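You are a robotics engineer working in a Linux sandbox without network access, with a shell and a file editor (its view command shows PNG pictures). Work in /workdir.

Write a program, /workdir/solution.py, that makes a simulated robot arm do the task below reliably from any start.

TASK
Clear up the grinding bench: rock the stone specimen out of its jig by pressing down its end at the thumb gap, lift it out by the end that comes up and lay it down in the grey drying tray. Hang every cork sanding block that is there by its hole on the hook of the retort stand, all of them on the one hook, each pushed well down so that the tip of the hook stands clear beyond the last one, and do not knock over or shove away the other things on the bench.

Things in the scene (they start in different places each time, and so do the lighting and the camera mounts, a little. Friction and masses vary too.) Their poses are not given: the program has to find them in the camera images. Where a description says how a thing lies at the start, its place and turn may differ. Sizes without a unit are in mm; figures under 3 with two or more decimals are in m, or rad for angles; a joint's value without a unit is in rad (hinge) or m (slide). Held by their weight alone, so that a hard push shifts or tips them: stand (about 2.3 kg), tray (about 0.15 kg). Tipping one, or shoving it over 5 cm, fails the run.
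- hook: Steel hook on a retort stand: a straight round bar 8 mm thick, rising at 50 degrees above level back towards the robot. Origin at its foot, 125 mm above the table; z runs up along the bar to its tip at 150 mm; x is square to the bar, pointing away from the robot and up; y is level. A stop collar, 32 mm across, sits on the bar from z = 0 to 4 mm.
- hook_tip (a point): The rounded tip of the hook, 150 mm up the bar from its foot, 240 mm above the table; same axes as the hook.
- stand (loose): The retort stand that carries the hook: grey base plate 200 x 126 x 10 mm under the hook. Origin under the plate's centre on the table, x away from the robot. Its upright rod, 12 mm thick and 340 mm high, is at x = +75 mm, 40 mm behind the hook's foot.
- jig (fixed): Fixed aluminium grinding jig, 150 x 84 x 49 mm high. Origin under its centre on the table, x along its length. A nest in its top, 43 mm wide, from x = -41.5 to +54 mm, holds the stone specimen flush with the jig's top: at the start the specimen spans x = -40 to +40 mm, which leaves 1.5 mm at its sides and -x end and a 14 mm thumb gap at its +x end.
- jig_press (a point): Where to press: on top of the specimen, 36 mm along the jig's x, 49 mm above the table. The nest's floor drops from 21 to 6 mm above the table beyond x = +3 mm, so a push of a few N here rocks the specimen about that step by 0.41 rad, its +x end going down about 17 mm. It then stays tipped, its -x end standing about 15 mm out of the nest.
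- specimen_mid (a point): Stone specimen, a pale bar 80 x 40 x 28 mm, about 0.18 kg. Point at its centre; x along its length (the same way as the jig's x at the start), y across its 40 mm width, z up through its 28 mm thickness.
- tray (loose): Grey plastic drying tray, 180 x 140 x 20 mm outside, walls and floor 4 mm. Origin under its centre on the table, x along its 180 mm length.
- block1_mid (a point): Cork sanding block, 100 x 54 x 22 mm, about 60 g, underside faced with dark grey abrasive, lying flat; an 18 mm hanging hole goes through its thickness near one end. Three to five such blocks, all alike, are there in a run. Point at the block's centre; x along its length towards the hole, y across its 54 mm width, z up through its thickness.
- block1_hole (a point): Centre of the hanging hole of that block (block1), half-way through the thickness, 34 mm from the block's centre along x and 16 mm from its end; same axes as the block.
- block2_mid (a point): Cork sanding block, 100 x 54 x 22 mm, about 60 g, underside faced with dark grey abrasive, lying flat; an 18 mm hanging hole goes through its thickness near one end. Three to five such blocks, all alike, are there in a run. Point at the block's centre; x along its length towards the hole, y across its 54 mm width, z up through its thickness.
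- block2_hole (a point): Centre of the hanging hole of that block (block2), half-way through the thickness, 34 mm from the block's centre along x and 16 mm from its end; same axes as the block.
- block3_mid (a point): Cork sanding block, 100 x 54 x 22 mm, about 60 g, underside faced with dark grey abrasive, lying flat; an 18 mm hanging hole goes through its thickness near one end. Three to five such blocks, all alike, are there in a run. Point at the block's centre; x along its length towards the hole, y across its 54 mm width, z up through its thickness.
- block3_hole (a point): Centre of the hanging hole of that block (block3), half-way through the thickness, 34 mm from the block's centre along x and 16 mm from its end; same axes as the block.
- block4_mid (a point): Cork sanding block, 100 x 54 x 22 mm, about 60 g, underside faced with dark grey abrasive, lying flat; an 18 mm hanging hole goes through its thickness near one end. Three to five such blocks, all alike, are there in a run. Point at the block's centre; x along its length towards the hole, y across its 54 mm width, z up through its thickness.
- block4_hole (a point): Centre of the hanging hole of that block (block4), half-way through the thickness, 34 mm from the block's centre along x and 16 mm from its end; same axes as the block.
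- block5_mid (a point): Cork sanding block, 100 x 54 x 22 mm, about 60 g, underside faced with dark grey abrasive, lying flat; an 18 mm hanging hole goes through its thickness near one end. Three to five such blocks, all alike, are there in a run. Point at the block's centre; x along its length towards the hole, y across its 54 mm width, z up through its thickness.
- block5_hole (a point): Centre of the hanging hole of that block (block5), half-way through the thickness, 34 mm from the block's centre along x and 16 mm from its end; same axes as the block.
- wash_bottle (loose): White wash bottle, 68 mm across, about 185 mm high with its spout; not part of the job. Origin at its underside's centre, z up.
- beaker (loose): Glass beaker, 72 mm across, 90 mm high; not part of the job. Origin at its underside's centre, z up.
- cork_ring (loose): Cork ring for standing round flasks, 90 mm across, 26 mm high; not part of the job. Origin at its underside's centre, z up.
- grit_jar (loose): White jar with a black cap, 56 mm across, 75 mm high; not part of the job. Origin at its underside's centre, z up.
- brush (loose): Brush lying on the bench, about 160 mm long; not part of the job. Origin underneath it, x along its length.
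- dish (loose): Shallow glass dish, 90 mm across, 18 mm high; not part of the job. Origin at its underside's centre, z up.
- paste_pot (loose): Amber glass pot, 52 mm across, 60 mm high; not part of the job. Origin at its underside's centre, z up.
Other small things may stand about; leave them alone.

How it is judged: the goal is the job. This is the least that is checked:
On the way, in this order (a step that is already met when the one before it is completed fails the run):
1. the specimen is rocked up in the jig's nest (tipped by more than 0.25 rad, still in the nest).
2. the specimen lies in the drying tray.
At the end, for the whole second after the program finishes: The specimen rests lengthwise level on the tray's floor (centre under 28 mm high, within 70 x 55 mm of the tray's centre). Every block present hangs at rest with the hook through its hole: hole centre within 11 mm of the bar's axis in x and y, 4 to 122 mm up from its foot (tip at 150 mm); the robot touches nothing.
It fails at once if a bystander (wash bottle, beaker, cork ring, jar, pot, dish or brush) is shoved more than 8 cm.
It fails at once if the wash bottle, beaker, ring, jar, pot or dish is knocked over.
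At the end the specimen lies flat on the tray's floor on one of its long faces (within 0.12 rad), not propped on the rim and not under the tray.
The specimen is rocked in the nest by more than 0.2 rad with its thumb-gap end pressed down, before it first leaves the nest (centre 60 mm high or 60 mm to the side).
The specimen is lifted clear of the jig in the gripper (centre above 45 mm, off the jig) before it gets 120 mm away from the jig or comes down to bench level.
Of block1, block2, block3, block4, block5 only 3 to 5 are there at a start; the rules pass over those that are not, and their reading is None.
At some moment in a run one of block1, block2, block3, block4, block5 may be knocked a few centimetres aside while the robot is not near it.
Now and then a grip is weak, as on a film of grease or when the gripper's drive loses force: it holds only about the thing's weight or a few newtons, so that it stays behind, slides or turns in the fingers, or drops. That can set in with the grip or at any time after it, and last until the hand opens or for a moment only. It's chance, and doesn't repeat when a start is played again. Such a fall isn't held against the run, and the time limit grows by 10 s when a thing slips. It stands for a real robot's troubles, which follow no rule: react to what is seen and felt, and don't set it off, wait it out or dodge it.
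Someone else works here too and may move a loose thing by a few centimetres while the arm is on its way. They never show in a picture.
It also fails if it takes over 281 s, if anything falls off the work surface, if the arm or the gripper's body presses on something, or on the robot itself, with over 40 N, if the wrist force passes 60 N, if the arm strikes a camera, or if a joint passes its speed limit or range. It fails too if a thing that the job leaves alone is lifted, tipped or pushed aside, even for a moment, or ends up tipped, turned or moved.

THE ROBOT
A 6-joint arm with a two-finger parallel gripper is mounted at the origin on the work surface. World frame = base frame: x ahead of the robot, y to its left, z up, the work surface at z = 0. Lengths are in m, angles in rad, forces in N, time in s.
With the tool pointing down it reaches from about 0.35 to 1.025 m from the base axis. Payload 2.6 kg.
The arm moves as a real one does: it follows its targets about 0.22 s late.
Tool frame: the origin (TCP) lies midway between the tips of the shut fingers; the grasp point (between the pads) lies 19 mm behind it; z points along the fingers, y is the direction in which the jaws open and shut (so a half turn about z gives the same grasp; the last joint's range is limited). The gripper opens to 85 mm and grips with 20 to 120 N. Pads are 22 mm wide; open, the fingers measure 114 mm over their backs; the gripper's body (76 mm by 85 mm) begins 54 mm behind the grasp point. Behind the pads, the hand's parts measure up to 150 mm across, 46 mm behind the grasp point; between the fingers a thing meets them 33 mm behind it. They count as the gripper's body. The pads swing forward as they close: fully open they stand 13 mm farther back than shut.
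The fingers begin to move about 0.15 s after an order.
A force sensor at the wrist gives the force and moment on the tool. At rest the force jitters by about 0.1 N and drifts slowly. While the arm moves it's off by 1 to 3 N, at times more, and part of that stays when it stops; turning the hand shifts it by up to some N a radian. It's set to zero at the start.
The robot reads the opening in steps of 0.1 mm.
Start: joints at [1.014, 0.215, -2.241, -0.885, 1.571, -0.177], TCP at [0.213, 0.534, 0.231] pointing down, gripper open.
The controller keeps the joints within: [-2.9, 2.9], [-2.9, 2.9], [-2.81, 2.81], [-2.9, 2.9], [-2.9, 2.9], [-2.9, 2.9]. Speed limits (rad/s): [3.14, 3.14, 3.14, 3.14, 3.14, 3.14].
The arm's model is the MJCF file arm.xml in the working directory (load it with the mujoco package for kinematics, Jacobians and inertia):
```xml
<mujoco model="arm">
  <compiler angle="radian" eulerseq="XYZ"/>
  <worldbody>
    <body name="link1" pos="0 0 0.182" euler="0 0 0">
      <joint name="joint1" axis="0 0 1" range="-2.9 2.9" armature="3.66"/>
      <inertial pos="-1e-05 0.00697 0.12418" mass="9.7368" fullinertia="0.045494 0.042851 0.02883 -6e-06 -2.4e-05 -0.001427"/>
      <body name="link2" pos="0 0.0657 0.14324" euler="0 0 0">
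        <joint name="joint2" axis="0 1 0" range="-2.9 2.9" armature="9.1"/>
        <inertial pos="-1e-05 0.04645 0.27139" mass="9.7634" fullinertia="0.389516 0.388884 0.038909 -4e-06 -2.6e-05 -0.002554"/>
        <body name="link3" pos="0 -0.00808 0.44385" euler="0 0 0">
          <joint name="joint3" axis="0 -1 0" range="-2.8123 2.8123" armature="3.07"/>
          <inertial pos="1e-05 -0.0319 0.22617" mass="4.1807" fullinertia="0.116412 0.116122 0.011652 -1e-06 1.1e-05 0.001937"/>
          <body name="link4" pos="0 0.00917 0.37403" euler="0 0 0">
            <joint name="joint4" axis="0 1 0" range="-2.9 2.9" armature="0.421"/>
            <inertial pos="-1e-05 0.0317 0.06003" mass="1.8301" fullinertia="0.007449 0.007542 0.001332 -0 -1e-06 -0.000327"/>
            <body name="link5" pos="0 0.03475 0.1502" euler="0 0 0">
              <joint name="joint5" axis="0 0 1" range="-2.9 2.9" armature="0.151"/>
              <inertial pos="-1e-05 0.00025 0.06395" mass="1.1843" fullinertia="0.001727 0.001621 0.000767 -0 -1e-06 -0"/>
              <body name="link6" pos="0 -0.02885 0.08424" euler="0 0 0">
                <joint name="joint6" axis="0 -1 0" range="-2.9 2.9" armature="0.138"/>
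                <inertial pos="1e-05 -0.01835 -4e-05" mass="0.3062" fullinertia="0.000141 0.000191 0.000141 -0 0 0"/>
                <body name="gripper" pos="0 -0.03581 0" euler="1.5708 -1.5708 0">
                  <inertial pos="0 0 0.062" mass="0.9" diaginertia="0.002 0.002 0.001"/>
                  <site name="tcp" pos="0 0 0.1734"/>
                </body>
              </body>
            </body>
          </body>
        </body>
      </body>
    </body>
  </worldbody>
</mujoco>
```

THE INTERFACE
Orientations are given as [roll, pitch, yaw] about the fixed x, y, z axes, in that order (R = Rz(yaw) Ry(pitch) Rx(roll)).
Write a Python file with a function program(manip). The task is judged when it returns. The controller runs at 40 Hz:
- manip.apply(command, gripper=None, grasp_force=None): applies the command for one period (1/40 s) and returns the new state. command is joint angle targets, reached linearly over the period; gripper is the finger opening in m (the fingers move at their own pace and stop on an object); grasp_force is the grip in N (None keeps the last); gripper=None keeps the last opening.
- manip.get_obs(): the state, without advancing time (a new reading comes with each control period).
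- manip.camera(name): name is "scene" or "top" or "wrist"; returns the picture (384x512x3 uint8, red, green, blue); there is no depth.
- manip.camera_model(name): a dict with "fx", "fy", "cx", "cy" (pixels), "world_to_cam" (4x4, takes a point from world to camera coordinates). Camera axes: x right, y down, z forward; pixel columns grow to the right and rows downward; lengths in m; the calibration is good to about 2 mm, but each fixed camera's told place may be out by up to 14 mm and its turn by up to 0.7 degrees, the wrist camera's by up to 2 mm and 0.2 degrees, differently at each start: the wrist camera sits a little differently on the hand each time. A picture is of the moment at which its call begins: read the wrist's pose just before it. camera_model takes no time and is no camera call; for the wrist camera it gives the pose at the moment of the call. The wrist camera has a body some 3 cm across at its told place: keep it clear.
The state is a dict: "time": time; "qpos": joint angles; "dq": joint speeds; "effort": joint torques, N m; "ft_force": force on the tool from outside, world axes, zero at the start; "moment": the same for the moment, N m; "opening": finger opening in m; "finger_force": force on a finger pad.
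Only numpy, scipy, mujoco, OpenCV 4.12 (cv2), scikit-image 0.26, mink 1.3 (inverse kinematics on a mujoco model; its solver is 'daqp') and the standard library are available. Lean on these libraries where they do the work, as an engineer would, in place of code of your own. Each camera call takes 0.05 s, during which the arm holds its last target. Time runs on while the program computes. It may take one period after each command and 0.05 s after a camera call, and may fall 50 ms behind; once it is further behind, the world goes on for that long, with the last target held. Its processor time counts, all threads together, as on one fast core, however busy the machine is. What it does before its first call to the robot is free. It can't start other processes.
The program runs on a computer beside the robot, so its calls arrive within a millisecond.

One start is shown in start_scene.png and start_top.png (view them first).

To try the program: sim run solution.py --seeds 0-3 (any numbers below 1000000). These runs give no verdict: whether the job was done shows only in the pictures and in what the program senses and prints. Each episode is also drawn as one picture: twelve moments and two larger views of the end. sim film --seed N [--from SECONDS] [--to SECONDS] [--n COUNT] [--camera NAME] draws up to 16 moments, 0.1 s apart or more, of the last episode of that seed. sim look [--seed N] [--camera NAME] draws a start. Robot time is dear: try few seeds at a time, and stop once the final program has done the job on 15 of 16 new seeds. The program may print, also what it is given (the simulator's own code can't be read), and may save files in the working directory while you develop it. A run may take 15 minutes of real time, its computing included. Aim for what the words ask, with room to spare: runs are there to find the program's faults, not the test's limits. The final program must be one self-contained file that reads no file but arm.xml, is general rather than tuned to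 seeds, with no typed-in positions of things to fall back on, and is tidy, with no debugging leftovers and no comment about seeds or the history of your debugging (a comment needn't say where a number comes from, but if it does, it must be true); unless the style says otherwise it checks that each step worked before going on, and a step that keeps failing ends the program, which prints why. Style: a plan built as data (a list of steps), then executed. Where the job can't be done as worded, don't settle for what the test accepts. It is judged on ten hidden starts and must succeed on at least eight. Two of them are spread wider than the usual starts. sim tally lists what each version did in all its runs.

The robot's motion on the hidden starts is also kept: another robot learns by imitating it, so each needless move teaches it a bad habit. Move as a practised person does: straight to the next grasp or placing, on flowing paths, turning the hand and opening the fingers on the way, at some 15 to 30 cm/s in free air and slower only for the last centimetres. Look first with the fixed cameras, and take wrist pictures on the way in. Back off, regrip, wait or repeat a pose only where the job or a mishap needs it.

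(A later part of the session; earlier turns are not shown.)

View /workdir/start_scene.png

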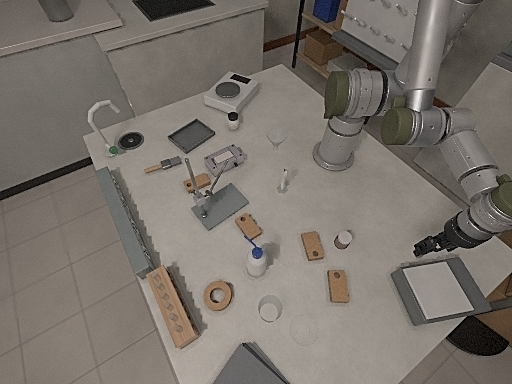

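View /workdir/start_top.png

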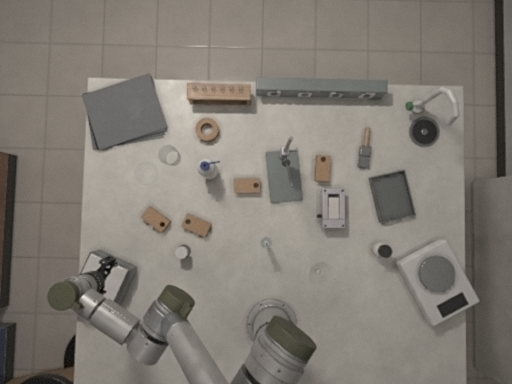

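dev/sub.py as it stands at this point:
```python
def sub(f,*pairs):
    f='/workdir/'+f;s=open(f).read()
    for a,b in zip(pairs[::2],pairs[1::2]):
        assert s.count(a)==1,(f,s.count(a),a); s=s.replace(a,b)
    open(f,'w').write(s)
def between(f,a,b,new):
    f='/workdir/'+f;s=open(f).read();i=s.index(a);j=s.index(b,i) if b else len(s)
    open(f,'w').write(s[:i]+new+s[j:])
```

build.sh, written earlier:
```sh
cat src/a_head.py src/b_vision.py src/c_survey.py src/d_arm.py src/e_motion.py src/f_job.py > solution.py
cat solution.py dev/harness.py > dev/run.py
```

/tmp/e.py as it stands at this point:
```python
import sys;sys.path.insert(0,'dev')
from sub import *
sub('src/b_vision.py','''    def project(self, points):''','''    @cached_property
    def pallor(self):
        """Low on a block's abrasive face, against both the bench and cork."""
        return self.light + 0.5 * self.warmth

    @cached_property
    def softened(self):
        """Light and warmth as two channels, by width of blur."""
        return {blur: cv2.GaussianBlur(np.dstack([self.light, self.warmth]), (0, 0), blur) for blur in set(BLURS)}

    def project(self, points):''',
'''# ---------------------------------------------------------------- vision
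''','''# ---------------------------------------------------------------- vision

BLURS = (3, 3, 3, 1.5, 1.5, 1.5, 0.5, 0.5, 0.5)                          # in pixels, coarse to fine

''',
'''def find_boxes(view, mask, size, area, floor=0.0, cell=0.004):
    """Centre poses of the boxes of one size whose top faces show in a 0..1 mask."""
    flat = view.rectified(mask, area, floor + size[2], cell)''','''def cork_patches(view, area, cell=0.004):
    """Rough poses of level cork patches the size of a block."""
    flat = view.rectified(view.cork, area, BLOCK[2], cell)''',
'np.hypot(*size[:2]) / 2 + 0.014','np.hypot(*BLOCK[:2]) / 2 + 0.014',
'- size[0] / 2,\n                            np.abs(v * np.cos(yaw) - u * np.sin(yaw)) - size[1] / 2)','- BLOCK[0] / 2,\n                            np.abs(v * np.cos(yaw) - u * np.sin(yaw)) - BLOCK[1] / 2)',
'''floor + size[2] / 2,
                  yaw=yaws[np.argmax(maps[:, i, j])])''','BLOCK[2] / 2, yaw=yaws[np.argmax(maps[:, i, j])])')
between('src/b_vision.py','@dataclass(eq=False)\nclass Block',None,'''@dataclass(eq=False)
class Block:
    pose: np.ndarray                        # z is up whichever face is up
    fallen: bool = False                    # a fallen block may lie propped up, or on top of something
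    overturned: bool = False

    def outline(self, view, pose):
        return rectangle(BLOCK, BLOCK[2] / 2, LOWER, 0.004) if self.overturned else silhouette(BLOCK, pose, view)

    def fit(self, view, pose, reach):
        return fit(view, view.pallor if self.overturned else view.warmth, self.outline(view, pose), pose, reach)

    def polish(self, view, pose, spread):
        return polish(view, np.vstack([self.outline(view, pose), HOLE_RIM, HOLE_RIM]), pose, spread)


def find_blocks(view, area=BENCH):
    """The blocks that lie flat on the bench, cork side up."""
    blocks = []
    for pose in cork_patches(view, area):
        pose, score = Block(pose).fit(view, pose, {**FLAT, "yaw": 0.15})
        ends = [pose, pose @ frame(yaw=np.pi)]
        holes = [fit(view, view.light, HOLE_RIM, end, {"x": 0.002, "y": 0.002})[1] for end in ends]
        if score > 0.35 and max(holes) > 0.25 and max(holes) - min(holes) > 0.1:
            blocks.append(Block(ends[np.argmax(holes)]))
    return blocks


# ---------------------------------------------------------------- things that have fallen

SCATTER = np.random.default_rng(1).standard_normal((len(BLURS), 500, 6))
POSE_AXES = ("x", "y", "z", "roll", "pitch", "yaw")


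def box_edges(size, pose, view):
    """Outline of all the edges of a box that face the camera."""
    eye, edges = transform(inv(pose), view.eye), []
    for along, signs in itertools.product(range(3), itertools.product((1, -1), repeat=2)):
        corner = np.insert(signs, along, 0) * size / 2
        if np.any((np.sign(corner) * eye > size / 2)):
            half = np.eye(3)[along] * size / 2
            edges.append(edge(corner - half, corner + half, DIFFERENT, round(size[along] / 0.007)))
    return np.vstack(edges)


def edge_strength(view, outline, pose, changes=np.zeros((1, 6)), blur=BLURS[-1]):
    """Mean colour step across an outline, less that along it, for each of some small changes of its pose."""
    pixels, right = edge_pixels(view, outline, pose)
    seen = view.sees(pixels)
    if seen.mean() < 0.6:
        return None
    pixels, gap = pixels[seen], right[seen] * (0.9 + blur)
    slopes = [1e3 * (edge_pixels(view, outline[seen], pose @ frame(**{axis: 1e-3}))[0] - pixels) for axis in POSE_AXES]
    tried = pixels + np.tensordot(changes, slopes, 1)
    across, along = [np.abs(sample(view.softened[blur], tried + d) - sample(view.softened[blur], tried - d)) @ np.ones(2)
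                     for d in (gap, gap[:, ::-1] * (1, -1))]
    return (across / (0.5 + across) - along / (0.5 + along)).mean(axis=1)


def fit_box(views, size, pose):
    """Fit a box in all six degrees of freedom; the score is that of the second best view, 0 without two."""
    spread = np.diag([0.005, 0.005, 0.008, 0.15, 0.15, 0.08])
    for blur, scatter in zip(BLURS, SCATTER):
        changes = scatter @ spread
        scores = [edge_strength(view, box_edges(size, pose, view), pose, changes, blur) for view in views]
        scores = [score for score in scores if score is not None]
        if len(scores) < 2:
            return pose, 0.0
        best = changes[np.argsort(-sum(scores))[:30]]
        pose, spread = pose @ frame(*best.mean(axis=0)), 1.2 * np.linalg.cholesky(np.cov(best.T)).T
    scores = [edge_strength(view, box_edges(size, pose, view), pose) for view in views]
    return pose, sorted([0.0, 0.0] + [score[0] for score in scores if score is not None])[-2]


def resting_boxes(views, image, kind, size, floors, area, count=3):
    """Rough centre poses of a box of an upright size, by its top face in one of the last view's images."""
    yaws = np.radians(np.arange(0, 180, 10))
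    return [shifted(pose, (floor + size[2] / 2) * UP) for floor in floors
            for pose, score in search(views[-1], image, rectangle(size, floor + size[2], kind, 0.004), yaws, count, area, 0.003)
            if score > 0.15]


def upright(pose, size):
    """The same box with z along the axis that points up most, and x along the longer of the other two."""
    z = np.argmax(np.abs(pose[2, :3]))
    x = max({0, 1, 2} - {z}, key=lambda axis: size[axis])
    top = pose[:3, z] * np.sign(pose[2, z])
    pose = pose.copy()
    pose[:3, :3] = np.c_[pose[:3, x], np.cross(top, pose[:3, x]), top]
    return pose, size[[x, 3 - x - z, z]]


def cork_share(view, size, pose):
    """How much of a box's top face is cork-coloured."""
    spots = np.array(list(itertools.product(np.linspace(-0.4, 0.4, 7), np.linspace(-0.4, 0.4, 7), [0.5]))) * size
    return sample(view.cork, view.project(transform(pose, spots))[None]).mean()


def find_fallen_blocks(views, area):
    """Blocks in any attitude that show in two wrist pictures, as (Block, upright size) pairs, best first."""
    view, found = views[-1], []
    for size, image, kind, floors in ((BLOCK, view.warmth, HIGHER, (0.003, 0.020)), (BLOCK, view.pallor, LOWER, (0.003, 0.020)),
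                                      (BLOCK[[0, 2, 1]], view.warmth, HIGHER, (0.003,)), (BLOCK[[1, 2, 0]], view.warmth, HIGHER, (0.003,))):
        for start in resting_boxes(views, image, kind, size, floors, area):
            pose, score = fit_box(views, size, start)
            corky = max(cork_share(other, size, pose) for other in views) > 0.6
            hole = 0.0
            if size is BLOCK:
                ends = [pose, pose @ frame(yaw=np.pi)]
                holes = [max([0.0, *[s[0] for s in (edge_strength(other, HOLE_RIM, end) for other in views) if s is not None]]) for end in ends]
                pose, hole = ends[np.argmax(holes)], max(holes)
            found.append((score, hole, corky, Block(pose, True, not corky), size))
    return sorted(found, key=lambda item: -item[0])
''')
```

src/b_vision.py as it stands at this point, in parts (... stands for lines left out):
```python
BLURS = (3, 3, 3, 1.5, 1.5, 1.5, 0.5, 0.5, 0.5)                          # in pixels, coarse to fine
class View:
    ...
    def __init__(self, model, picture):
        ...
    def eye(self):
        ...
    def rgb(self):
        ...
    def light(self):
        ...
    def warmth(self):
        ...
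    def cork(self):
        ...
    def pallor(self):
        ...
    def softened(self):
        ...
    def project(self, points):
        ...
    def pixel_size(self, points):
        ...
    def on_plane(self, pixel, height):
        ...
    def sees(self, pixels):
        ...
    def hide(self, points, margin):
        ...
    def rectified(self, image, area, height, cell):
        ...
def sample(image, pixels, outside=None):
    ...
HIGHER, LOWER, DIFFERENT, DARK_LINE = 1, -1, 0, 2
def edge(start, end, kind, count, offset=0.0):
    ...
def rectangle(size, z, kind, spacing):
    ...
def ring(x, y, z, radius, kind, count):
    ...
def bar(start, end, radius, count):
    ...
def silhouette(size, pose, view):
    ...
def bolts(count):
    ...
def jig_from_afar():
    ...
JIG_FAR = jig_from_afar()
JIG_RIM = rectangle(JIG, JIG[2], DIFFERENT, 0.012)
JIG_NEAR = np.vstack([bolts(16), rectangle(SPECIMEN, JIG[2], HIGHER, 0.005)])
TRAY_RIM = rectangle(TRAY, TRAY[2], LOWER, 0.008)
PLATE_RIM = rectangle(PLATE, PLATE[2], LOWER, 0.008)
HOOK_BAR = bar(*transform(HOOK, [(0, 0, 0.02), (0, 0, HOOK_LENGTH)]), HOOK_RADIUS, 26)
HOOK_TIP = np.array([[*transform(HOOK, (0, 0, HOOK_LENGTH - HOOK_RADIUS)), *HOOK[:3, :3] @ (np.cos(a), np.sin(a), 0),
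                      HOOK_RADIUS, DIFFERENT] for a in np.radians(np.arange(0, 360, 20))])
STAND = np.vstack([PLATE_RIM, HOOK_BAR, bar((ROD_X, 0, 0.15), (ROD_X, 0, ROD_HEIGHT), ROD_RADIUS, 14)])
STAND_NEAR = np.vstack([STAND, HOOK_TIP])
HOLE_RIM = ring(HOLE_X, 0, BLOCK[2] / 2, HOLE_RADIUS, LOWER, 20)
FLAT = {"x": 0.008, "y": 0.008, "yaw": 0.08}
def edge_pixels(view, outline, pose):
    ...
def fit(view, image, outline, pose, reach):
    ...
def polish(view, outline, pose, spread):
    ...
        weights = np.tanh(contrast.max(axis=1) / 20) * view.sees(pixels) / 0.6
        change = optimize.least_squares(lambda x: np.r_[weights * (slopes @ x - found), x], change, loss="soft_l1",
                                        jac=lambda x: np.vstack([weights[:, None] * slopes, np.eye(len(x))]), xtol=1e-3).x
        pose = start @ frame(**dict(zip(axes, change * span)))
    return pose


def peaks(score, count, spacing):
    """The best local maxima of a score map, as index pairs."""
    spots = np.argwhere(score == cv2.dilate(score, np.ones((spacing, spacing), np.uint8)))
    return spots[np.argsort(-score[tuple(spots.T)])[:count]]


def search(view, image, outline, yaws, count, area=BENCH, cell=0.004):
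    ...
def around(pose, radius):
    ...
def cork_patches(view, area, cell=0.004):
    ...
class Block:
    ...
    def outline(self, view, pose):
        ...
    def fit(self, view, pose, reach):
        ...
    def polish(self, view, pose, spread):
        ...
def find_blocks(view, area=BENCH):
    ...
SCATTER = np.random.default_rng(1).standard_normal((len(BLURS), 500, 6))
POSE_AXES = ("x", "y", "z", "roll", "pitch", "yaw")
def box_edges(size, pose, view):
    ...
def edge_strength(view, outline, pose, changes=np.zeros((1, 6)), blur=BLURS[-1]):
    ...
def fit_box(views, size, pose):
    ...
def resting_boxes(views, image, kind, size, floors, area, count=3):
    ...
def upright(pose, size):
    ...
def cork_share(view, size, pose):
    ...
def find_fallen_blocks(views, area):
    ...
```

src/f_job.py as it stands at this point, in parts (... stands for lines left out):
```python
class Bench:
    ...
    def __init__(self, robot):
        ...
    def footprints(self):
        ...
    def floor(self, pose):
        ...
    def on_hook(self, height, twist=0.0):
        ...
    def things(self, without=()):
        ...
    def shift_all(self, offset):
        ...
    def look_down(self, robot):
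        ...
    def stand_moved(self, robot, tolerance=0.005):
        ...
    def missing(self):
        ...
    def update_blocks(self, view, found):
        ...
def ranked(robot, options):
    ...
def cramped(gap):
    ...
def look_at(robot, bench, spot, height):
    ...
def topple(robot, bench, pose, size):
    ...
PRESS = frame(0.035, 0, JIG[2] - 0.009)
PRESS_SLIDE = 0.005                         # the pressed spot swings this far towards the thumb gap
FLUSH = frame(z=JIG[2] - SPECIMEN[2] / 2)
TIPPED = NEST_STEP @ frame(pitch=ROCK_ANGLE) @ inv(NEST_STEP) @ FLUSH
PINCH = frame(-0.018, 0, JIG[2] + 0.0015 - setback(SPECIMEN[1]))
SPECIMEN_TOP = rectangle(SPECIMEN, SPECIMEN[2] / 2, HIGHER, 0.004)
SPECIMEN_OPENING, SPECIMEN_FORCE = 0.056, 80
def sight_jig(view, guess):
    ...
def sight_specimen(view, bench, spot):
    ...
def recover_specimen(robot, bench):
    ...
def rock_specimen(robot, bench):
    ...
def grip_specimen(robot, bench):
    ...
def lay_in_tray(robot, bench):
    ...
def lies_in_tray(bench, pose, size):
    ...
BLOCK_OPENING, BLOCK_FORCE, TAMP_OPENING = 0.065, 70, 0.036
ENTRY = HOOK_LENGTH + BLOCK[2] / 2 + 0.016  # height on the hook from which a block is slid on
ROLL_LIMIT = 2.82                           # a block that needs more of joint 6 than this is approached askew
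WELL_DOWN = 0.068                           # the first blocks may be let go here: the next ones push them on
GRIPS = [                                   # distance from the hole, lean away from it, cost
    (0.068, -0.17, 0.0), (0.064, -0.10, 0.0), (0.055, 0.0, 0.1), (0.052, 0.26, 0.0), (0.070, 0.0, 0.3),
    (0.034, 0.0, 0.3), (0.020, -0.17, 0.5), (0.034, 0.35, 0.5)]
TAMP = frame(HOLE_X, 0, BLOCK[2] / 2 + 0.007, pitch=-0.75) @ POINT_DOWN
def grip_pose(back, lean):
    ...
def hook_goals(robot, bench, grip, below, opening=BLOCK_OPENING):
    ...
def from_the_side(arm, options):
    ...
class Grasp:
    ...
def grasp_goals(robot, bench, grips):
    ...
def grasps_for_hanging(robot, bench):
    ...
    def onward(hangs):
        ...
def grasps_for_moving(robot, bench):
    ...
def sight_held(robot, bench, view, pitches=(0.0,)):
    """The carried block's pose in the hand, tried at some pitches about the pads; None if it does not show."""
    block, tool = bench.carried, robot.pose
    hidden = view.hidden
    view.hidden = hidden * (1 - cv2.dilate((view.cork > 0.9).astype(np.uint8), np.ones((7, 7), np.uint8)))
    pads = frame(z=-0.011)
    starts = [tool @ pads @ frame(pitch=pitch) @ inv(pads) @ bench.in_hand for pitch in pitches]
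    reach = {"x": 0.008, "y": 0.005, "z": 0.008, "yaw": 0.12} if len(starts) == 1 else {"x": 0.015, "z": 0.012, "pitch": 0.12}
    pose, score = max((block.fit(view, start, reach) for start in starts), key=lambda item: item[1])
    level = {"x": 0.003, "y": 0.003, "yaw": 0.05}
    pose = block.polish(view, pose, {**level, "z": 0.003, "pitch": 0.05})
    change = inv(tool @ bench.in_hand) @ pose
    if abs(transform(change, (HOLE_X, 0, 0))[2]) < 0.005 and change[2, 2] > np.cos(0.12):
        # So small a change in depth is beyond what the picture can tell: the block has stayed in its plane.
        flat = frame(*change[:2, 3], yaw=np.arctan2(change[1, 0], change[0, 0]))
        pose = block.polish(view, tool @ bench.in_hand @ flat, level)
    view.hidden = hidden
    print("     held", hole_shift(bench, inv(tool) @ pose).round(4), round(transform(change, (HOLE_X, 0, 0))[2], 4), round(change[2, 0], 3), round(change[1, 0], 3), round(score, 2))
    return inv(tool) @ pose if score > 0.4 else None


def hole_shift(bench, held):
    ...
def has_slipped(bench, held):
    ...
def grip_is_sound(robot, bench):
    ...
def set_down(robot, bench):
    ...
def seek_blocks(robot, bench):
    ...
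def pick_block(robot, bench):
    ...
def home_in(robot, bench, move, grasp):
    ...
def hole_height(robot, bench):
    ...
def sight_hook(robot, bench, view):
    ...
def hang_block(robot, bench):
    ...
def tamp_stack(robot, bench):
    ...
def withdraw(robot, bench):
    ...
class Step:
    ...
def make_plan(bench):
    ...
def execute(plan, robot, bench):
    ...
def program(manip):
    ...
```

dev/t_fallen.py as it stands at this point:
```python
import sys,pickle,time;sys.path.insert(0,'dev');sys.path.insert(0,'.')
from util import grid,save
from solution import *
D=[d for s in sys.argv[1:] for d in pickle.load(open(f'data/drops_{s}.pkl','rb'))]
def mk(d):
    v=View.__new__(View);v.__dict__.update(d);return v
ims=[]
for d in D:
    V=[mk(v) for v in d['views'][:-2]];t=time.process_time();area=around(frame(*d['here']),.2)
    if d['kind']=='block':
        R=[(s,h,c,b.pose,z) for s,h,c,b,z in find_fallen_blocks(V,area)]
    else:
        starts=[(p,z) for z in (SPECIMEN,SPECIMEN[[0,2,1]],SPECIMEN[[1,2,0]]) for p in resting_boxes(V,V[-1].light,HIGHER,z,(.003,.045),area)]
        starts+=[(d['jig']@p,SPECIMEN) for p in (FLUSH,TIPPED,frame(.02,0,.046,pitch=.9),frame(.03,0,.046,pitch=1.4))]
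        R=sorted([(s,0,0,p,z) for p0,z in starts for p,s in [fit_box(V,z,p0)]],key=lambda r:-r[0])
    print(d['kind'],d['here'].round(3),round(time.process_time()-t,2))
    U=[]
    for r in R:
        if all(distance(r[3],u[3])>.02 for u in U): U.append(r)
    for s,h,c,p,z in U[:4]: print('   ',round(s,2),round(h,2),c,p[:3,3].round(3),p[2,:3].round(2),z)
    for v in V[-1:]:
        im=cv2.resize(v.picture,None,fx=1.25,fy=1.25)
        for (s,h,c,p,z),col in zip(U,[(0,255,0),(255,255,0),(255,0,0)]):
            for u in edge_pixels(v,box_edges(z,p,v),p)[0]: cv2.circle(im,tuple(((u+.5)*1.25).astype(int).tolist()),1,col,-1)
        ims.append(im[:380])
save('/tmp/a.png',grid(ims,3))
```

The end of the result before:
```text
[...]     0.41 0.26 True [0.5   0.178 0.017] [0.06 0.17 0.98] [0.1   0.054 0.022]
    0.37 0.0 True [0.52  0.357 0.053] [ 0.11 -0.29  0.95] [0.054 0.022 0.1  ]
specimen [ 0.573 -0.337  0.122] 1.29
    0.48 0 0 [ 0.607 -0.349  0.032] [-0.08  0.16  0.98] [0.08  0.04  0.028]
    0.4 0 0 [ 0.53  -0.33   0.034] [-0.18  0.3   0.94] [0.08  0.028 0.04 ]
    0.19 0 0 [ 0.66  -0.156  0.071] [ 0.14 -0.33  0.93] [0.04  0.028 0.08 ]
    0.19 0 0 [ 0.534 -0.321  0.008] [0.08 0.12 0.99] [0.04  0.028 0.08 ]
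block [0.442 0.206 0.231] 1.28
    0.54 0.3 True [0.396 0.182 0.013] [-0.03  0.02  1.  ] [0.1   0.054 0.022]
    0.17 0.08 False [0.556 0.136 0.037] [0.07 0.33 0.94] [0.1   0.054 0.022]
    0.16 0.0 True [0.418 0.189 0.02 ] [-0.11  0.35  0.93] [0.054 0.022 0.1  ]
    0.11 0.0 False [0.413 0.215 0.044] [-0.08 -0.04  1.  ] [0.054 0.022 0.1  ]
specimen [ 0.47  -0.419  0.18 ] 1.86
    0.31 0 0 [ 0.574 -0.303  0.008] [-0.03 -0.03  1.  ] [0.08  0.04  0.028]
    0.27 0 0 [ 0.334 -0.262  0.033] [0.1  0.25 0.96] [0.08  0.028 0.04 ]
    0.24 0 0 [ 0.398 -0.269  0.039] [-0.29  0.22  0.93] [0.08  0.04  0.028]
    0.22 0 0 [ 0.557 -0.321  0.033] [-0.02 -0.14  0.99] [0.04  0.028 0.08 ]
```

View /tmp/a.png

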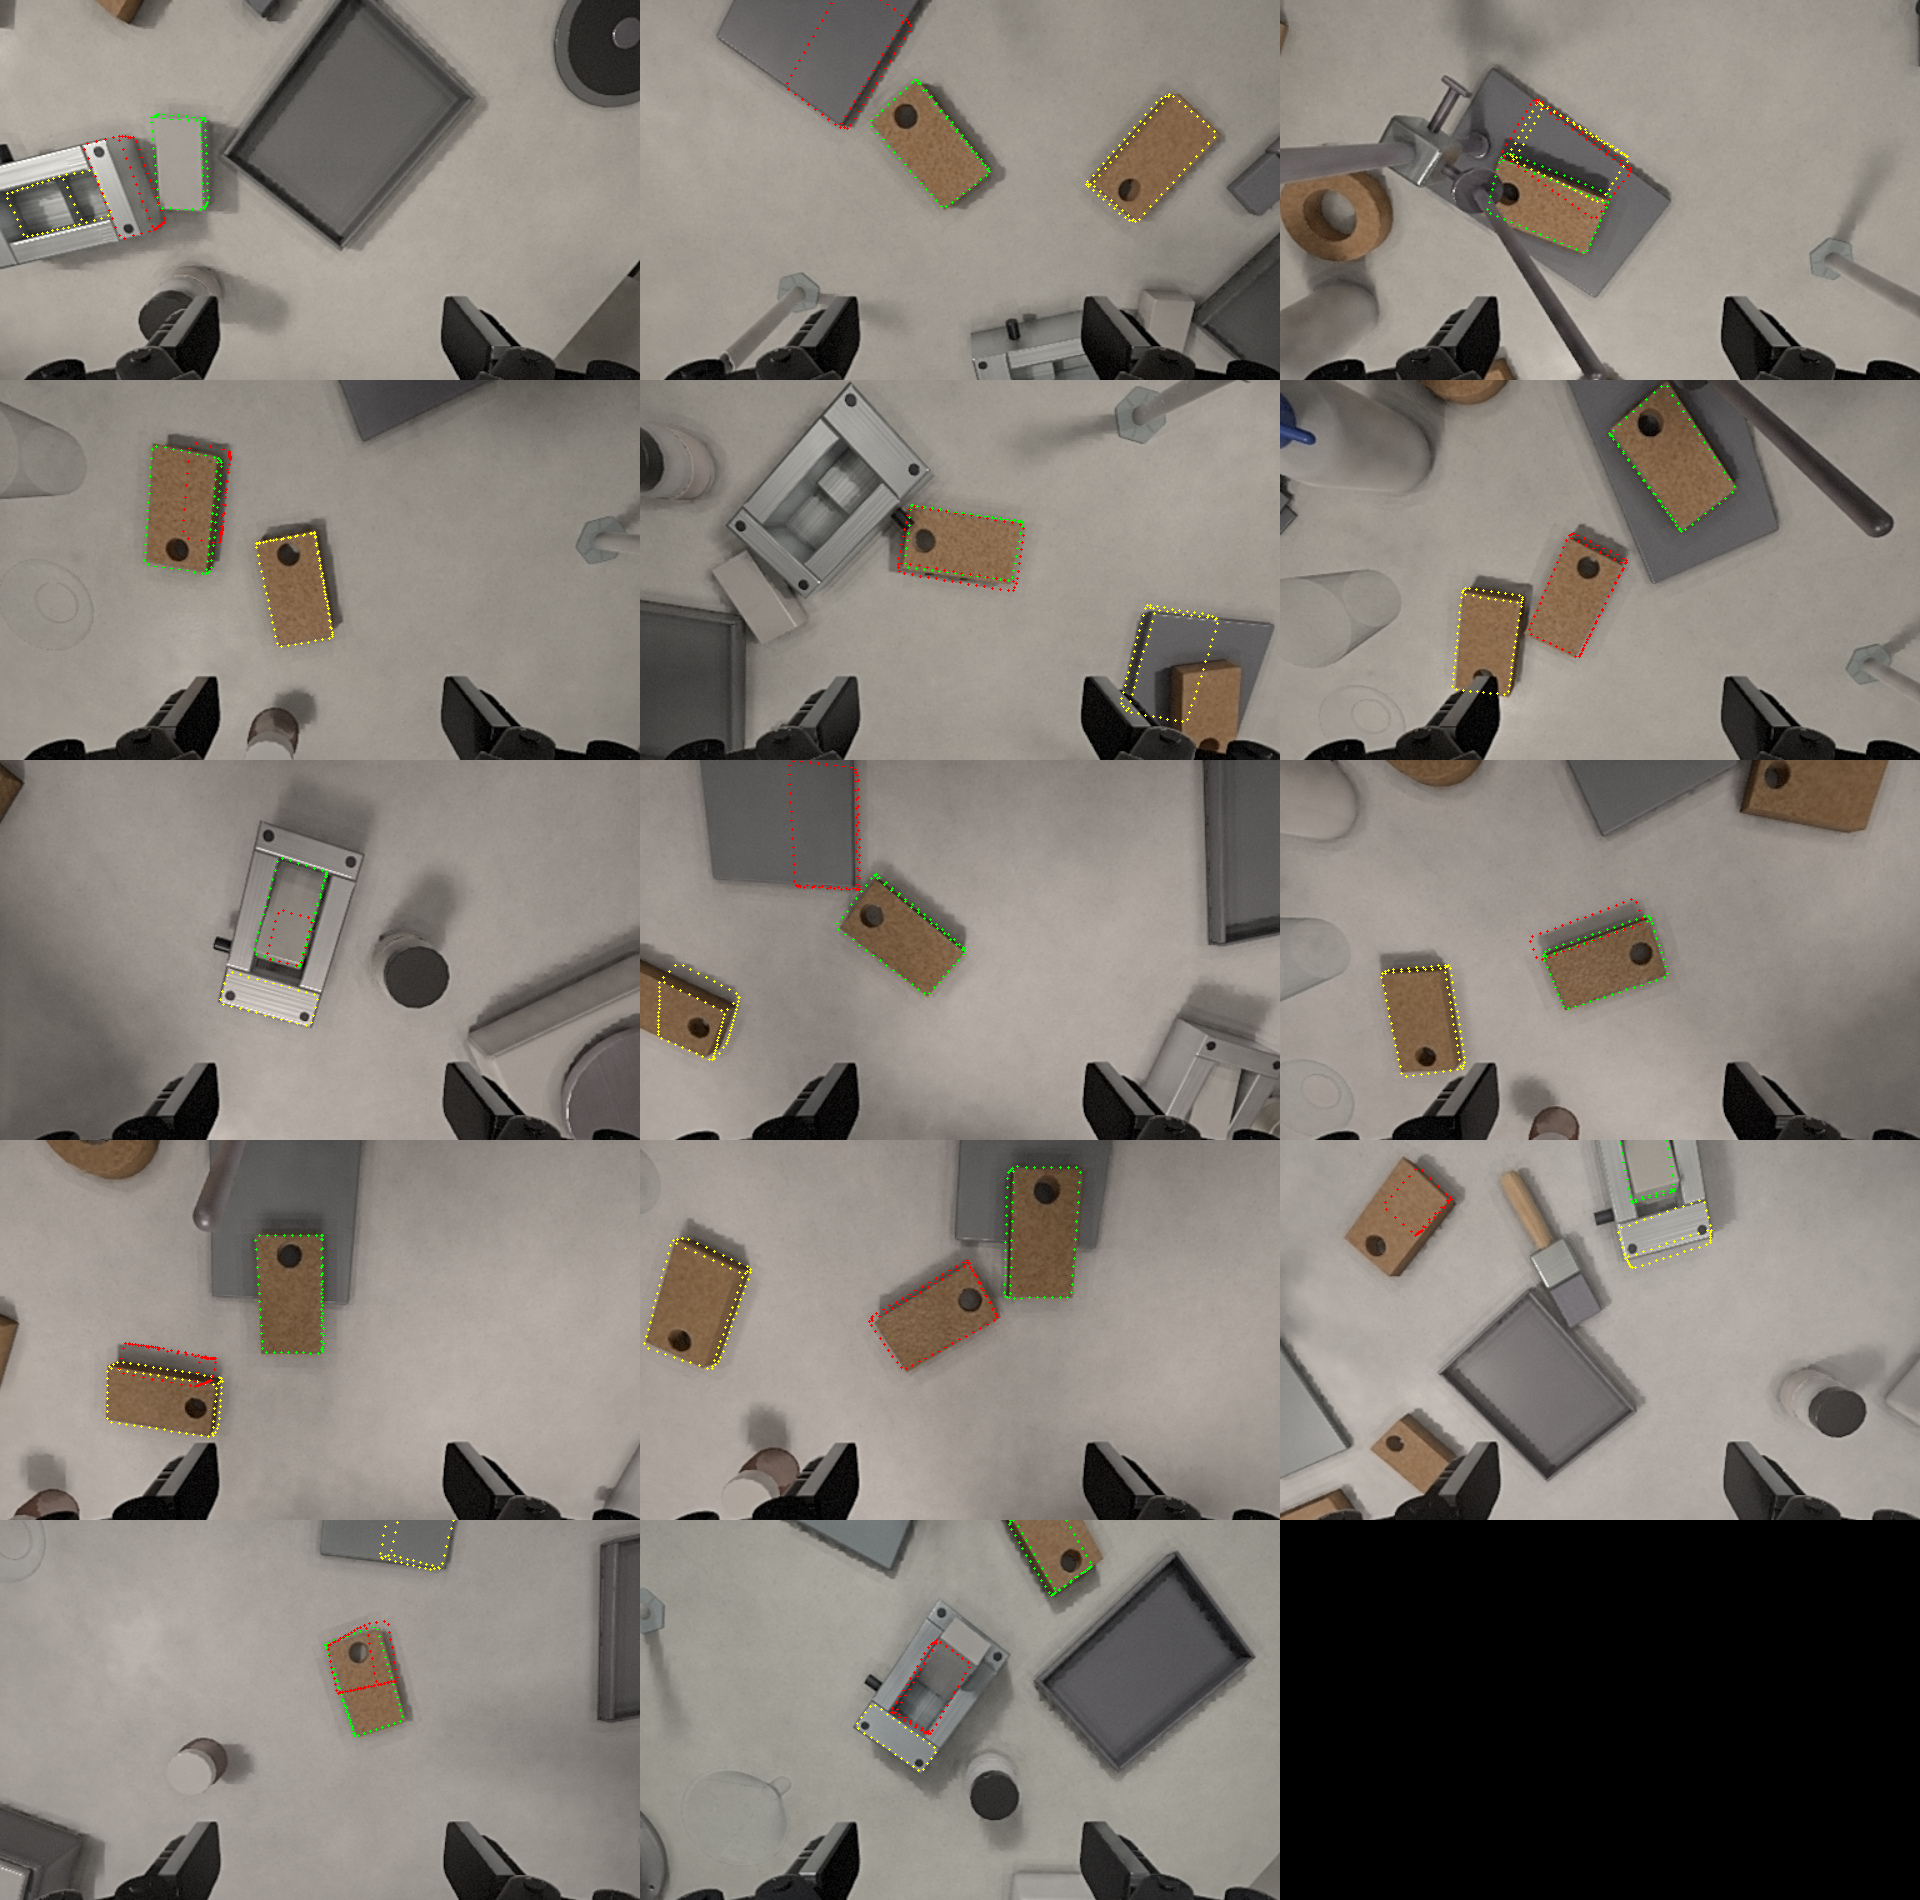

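```bash
cd /workdir && export OMP_NUM_THREADS=1 OPENBLAS_NUM_THREADS=1 && cat > /tmp/e.py <<'E'
import sys;sys.path.insert(0,'dev')
from sub import *
between('src/b_vision.py','def polish(','def peaks(','''def edge_offsets(view, outline, pose, spread, reach):
    """Per outline point: its shift in pixels with each axis, the offset of the nearest colour edge, and a weight."""
    pixels, right = edge_pixels(view, outline, pose)
    moved = np.array([edge_pixels(view, outline, pose @ frame(**{axis: s / 10}))[0] for axis, s in spread.items()])
    offsets = np.arange(-reach - 0.75, reach + 0.8, 0.25)
    colours = sample(view.rgb, pixels[:, None] + right[:, None] * offsets[:, None])
    steps = colours[:, 6:] - colours[:, :-6]
    contrast = np.hypot(steps.mean(axis=2), 2 * (steps[..., 0] - steps[..., 2]))
    return np.c_[10 * np.sum((moved - pixels) * right, axis=2).T, offsets[3:-3][np.argmax(contrast, axis=1)],
                 np.tanh(contrast.max(axis=1) / 20) * view.sees(pixels) / 0.6]


def polish(sights, pose, spread):
    """Sub-pixel refinement of a pose in (view, outline) pairs; spread is how far off each axis may be."""
    start, change = pose, np.zeros(len(spread))
    for reach in (3.5, 2.0):
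        rows = np.vstack([edge_offsets(view, outline, pose, spread, reach) for view, outline in sights])
        system = np.vstack([rows[:, :-2] * rows[:, -1:], np.eye(len(change))])
        wanted = np.r_[(rows[:, -2] + rows[:, :-2] @ change) * rows[:, -1], np.zeros(len(change))]
        change = optimize.least_squares(lambda x: system @ x - wanted, change, lambda x: system, loss="soft_l1", xtol=1e-3).x
        pose = start @ frame(**{axis: s * c for (axis, s), c in zip(spread.items(), change)})
    return pose


''')
sub('src/b_vision.py','''    def polish(self, view, pose, spread):
        return polish(view, np.vstack([self.outline(view, pose), HOLE_RIM, HOLE_RIM]), pose, spread)''','''    def polish(self, views, pose, spread):
        return polish([(view, np.vstack([self.outline(view, pose), HOLE_RIM, HOLE_RIM])) for view in views], pose, spread)''',
'''def fit_box(views, size, pose):
    """Fit a box in all six degrees of freedom; the score is that of the second best view, 0 without two."""
    spread = np.diag([0.005, 0.005, 0.008, 0.15, 0.15, 0.08])''','''def fit_box(views, size, pose, reach):
    """Fit a box in several pictures at once; the score is that of the second best, 0 unless two show it."""
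    spread = np.diag([reach.get(axis, 1e-5) for axis in POSE_AXES])''')
between('src/b_vision.py','def cork_share(',None,'''def top_face(view, image, size, pose):
    """An image's values on a grid over the inner part of a box's top face."""
    u, v = np.meshgrid(*[np.linspace(-0.38, 0.38, 9)] * 2)
    return sample(image, view.project(transform(pose, np.dstack([u, v, np.full_like(u, 0.5)]) * size)))


def find_fallen_blocks(views, area):
    """Blocks that lie on a broad face, either way up and maybe propped, and show in two wrist pictures."""
    view, found = views[-1], []
    loose = {"x": 0.005, "y": 0.005, "z": 0.008, "roll": 0.1, "pitch": 0.1, "yaw": 0.08}
    for overturned, image, kind in ((False, view.warmth, HIGHER), (True, view.pallor, LOWER)):
        for start in resting_boxes(views, image, kind, BLOCK, (0.003, 0.020), area):
            pose, score = fit_box(views, BLOCK, start, loose)
            ends = [pose, pose @ frame(yaw=np.pi)]
            holes = [max(np.r_[0, edge_strength(other, HOLE_RIM, end)].max() for other in views) for end in ends]
            if score > 0.3 and max(holes) > 0.14 and (top_face(view, view.cork, BLOCK, pose).mean() < 0.5) == overturned:
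                block = Block(ends[np.argmax(holes)], True, overturned)
                for _ in range(3):
                    block.pose = block.polish(views, block.pose, loose)
                found.append((score + max(holes), block))
    blocks = []
    for _, block in sorted(found, key=lambda item: -item[0]):
        if all(distance(block.pose, other.pose) > 0.02 for other in blocks):
            blocks.append(block)
    return blocks
''')
sub('src/b_vision.py','''    if seen.mean() < 0.6:
        return None''','''    if seen.mean() < 0.6:
        return np.zeros(len(changes))''',
'''        scores = [score for score in scores if score is not None]
        if len(scores) < 2:''','''        if np.count_nonzero(np.array(scores)[:, 0]) < 2:''',
'''    scores = [edge_strength(view, box_edges(size, pose, view), pose) for view in views]
    return pose, sorted([0.0, 0.0] + [score[0] for score in scores if score is not None])[-2]''','''    return pose, sorted(edge_strength(view, box_edges(size, pose, view), pose)[0] for view in views)[-2]''',
'max(np.r_[0, edge_strength(other, HOLE_RIM, end)].max() for other in views)','max(edge_strength(other, HOLE_RIM, end)[0] for other in views)')
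s=open('src/f_job.py').read().replace('.polish(view,','.polish([view],');open('src/f_job.py','w').write(s)
E
python /tmp/e.py; sh dev/build.sh; cat > /tmp/e.py <<'E'
import sys;sys.path.insert(0,'dev')
from sub import *
between('dev/t_fallen.py',"    if d['kind']=='block':","    print(d['kind']","""    if d['kind']=='block':
        R=[(0,0,b.overturned,b.pose,BLOCK) for b in find_fallen_blocks(V,area)]
    else:
        R=[];flat={'x':.005,'y':.005,'z':.002,'yaw':.08}
        starts=[(p,z,flat) for z in (SPECIMEN,SPECIMEN[[0,2,1]],SPECIMEN[[1,2,0]]) for p in resting_boxes(V,V[-1].light,HIGHER,z,(.003,.049),area)]
        starts+=[(d['jig']@p,SPECIMEN,{'x':.002,'y':.001}) for p in (FLUSH,TIPPED)]
        starts+=[(d['jig']@frame(x,0,.047,pitch=p),SPECIMEN,{'x':.006,'z':.003,'pitch':.12}) for x,p in ((.02,.9),(.03,1.25),(.04,1.57),(.045,1.8))]
        for p0,z,r in starts:
            p,s=fit_box(V,z,p0,r);p,z=upright(p,z)
            rough=min(np.std(top_face(v,v.light,z,p)) for v in V[-2:]);w=np.median(top_face(V[-1],V[-1].warmth,z,p))
            R.append((s,rough,round(float(w),2),p,z))
        R.sort(key=lambda r:-r[0])
""")
sub('dev/t_fallen.py','distance(r[3],u[3])>.02','distance(r[3],u[3])>.02 or turn(r[3],u[3])>.3','U[:4]','U[:6]')
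E
python /tmp/e.py; python dev/t_fallen.py 5 6 13a 22a
```

```text
specimen [ 0.517 -0.395  0.178] 1.62
    0.25 2.0 -0.64 [ 0.386 -0.232  0.035] [-0. -0.  1.] [0.08  0.04  0.028]
    0.24 0.08 0.07 [ 0.476 -0.308  0.018] [ 0. -0.  1.] [0.08  0.04  0.028]
    0.22 1.64 0.01 [ 0.574 -0.36   0.083] [0. 0. 1.] [0.08  0.028 0.04 ]
    0.2 2.0 -0.62 [ 0.388 -0.234  0.037] [-0.4  -0.    0.92] [0.08  0.04  0.028]
    0.19 1.86 -0.58 [ 0.42  -0.263  0.06 ] [ 0. -0.  1.] [0.08  0.04  0.028]
    0.19 0.71 0.07 [ 0.479 -0.318  0.063] [-0. -0.  1.] [0.08  0.028 0.04 ]
block [ 0.495 -0.025  0.195] 1.07
    0 0 False [ 0.513 -0.019  0.01 ] [-0.03 -0.02  1.  ] [0.1   0.054 0.022]
    0 0 False [ 0.603 -0.197  0.012] [0.01 0.05 1.  ] [0.1   0.054 0.022]
block [0.548 0.118 0.321] 1.09
    0 0 False [0.587 0.12  0.019] [0.05 0.09 0.99] [0.1   0.054 0.022]
block [0.42  0.303 0.164] 1.14
    0 0 False [0.528 0.349 0.01 ] [ 0.03 -0.07  1.  ] [0.1   0.054 0.022]
    0 0 False [0.416 0.298 0.011] [ 0.03 -0.02  1.  ] [0.1   0.054 0.022]
block [ 0.441 -0.083  0.272] 0.91
    0 0 False [ 0.419 -0.126  0.01 ] [0.11 0.   0.99] [0.1   0.054 0.022]
block [0.535 0.253 0.266] 1.23
    0 0 False [0.587 0.12  0.022] [ 0.07 -0.1   0.99] [0.1   0.054 0.022]
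    0 0 False [0.526 0.255 0.012] [ 0.03 -0.09  1.  ] [0.1   0.054 0.022]
    0 0 False [0.527 0.353 0.007] [-0.05 -0.2   0.98] [0.1   0.054 0.022]
specimen [ 0.334 -0.291  0.097] 1.43
    0.43 0.53 0.1 [ 0.364 -0.298  0.033] [-0.4   0.    0.92] [0.08  0.04  0.028]
    0.37 0.53 0.1 [ 0.367 -0.298  0.025] [ 0. -0.  1.] [0.08  0.04  0.028]
    0.32 1.75 0.1 [ 0.35  -0.294  0.035] [-0. -0.  1.] [0.08  0.04  0.028]
    0.3 1.16 -0.27 [ 0.293 -0.281  0.024] [-0. -0.  1.] [0.08  0.028 0.04 ]
    0.28 0.5 0.1 [ 0.364 -0.301  0.054] [-0.42  0.    0.91] [0.08  0.04  0.028]
    0.26 0.77 -0.26 [ 0.303 -0.282  0.055] [-0. -0.  1.] [0.08  0.028 0.04 ]
block [ 0.505 -0.027  0.175] 0.78
    0 0 False [ 0.514 -0.009  0.012] [0.01 0.1  0.99] [0.1   0.054 0.022]
block [0.481 0.244 0.142] 1.06
    0 0 False [0.468 0.212 0.013] [ 0.04 -0.07  1.  ] [0.1   0.054 0.022]
    0 0 False [0.509 0.394 0.011] [ 0.08 -0.03  1.  ] [0.1   0.054 0.022]
block [0.537 0.094 0.212] 0.88
    0 0 False [0.568 0.086 0.022] [ 0.07 -0.04  1.  ] [0.1   0.054 0.022]
    0 0 False [0.47  0.212 0.014] [ 0.02 -0.02  1.  ] [0.1   0.054 0.022]
block [0.488 0.188 0.188] 0.93
    0 0 False [0.567 0.085 0.022] [ 0.   -0.09  1.  ] [0.1   0.054 0.022]
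    0 0 False [0.509 0.393 0.013] [ 0.   -0.06  1.  ] [0.1   0.054 0.022]
    0 0 False [0.498 0.175 0.013] [ 0.05 -0.02  1.  ] [0.1   0.054 0.022]
specimen [ 0.573 -0.337  0.122] 1.14
    0.52 0.7 0.25 [ 0.606 -0.346  0.024] [-0.  0.  1.] [0.08  0.04  0.028]
    0.39 0.56 0.26 [ 0.607 -0.347  0.054] [-0. -0.  1.] [0.08  0.04  0.028]
    0.38 0.16 0.25 [ 0.605 -0.347  0.051] [-0.57 -0.    0.82] [0.08  0.04  0.028]
    0.37 0.91 0.25 [ 0.606 -0.347  0.057] [-0.58 -0.    0.81] [0.08  0.04  0.028]
    0.34 1.1 0.24 [ 0.59  -0.34   0.035] [ 0. -0.  1.] [0.08  0.04  0.028]
    0.31 0.87 0.26 [ 0.632 -0.355  0.028] [ 0.   -0.02  1.  ] [0.04  0.028 0.08 ]
block [0.442 0.206 0.231] 0.59
    0 0 False [0.395 0.179 0.014] [ 0.01 -0.06  1.  ] [0.1   0.054 0.022]
specimen [ 0.47  -0.419  0.18 ] 1.65
    0.36 0.05 -0.06 [ 0.43  -0.274  0.044] [-0.    0.59  0.81] [0.04  0.028 0.08 ]
    0.3 1.8 4.29 [ 0.573 -0.306  0.021] [-0. -0.  1.] [0.08  0.04  0.028]
    0.23 1.12 -0.87 [ 0.336 -0.259  0.025] [0. 0. 1.] [0.08  0.028 0.04 ]
    0.22 0.56 -0.41 [ 0.521 -0.369  0.06 ] [ 0. -0.  1.] [0.08  0.028 0.04 ]
    0.21 1.79 4.3 [ 0.559 -0.307  0.057] [-0. -0.  1.] [0.08  0.04  0.028]
    0.2 1.04 -0.88 [ 0.371 -0.288  0.029] [ 0. -0.  1.] [0.08  0.04  0.028]
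```

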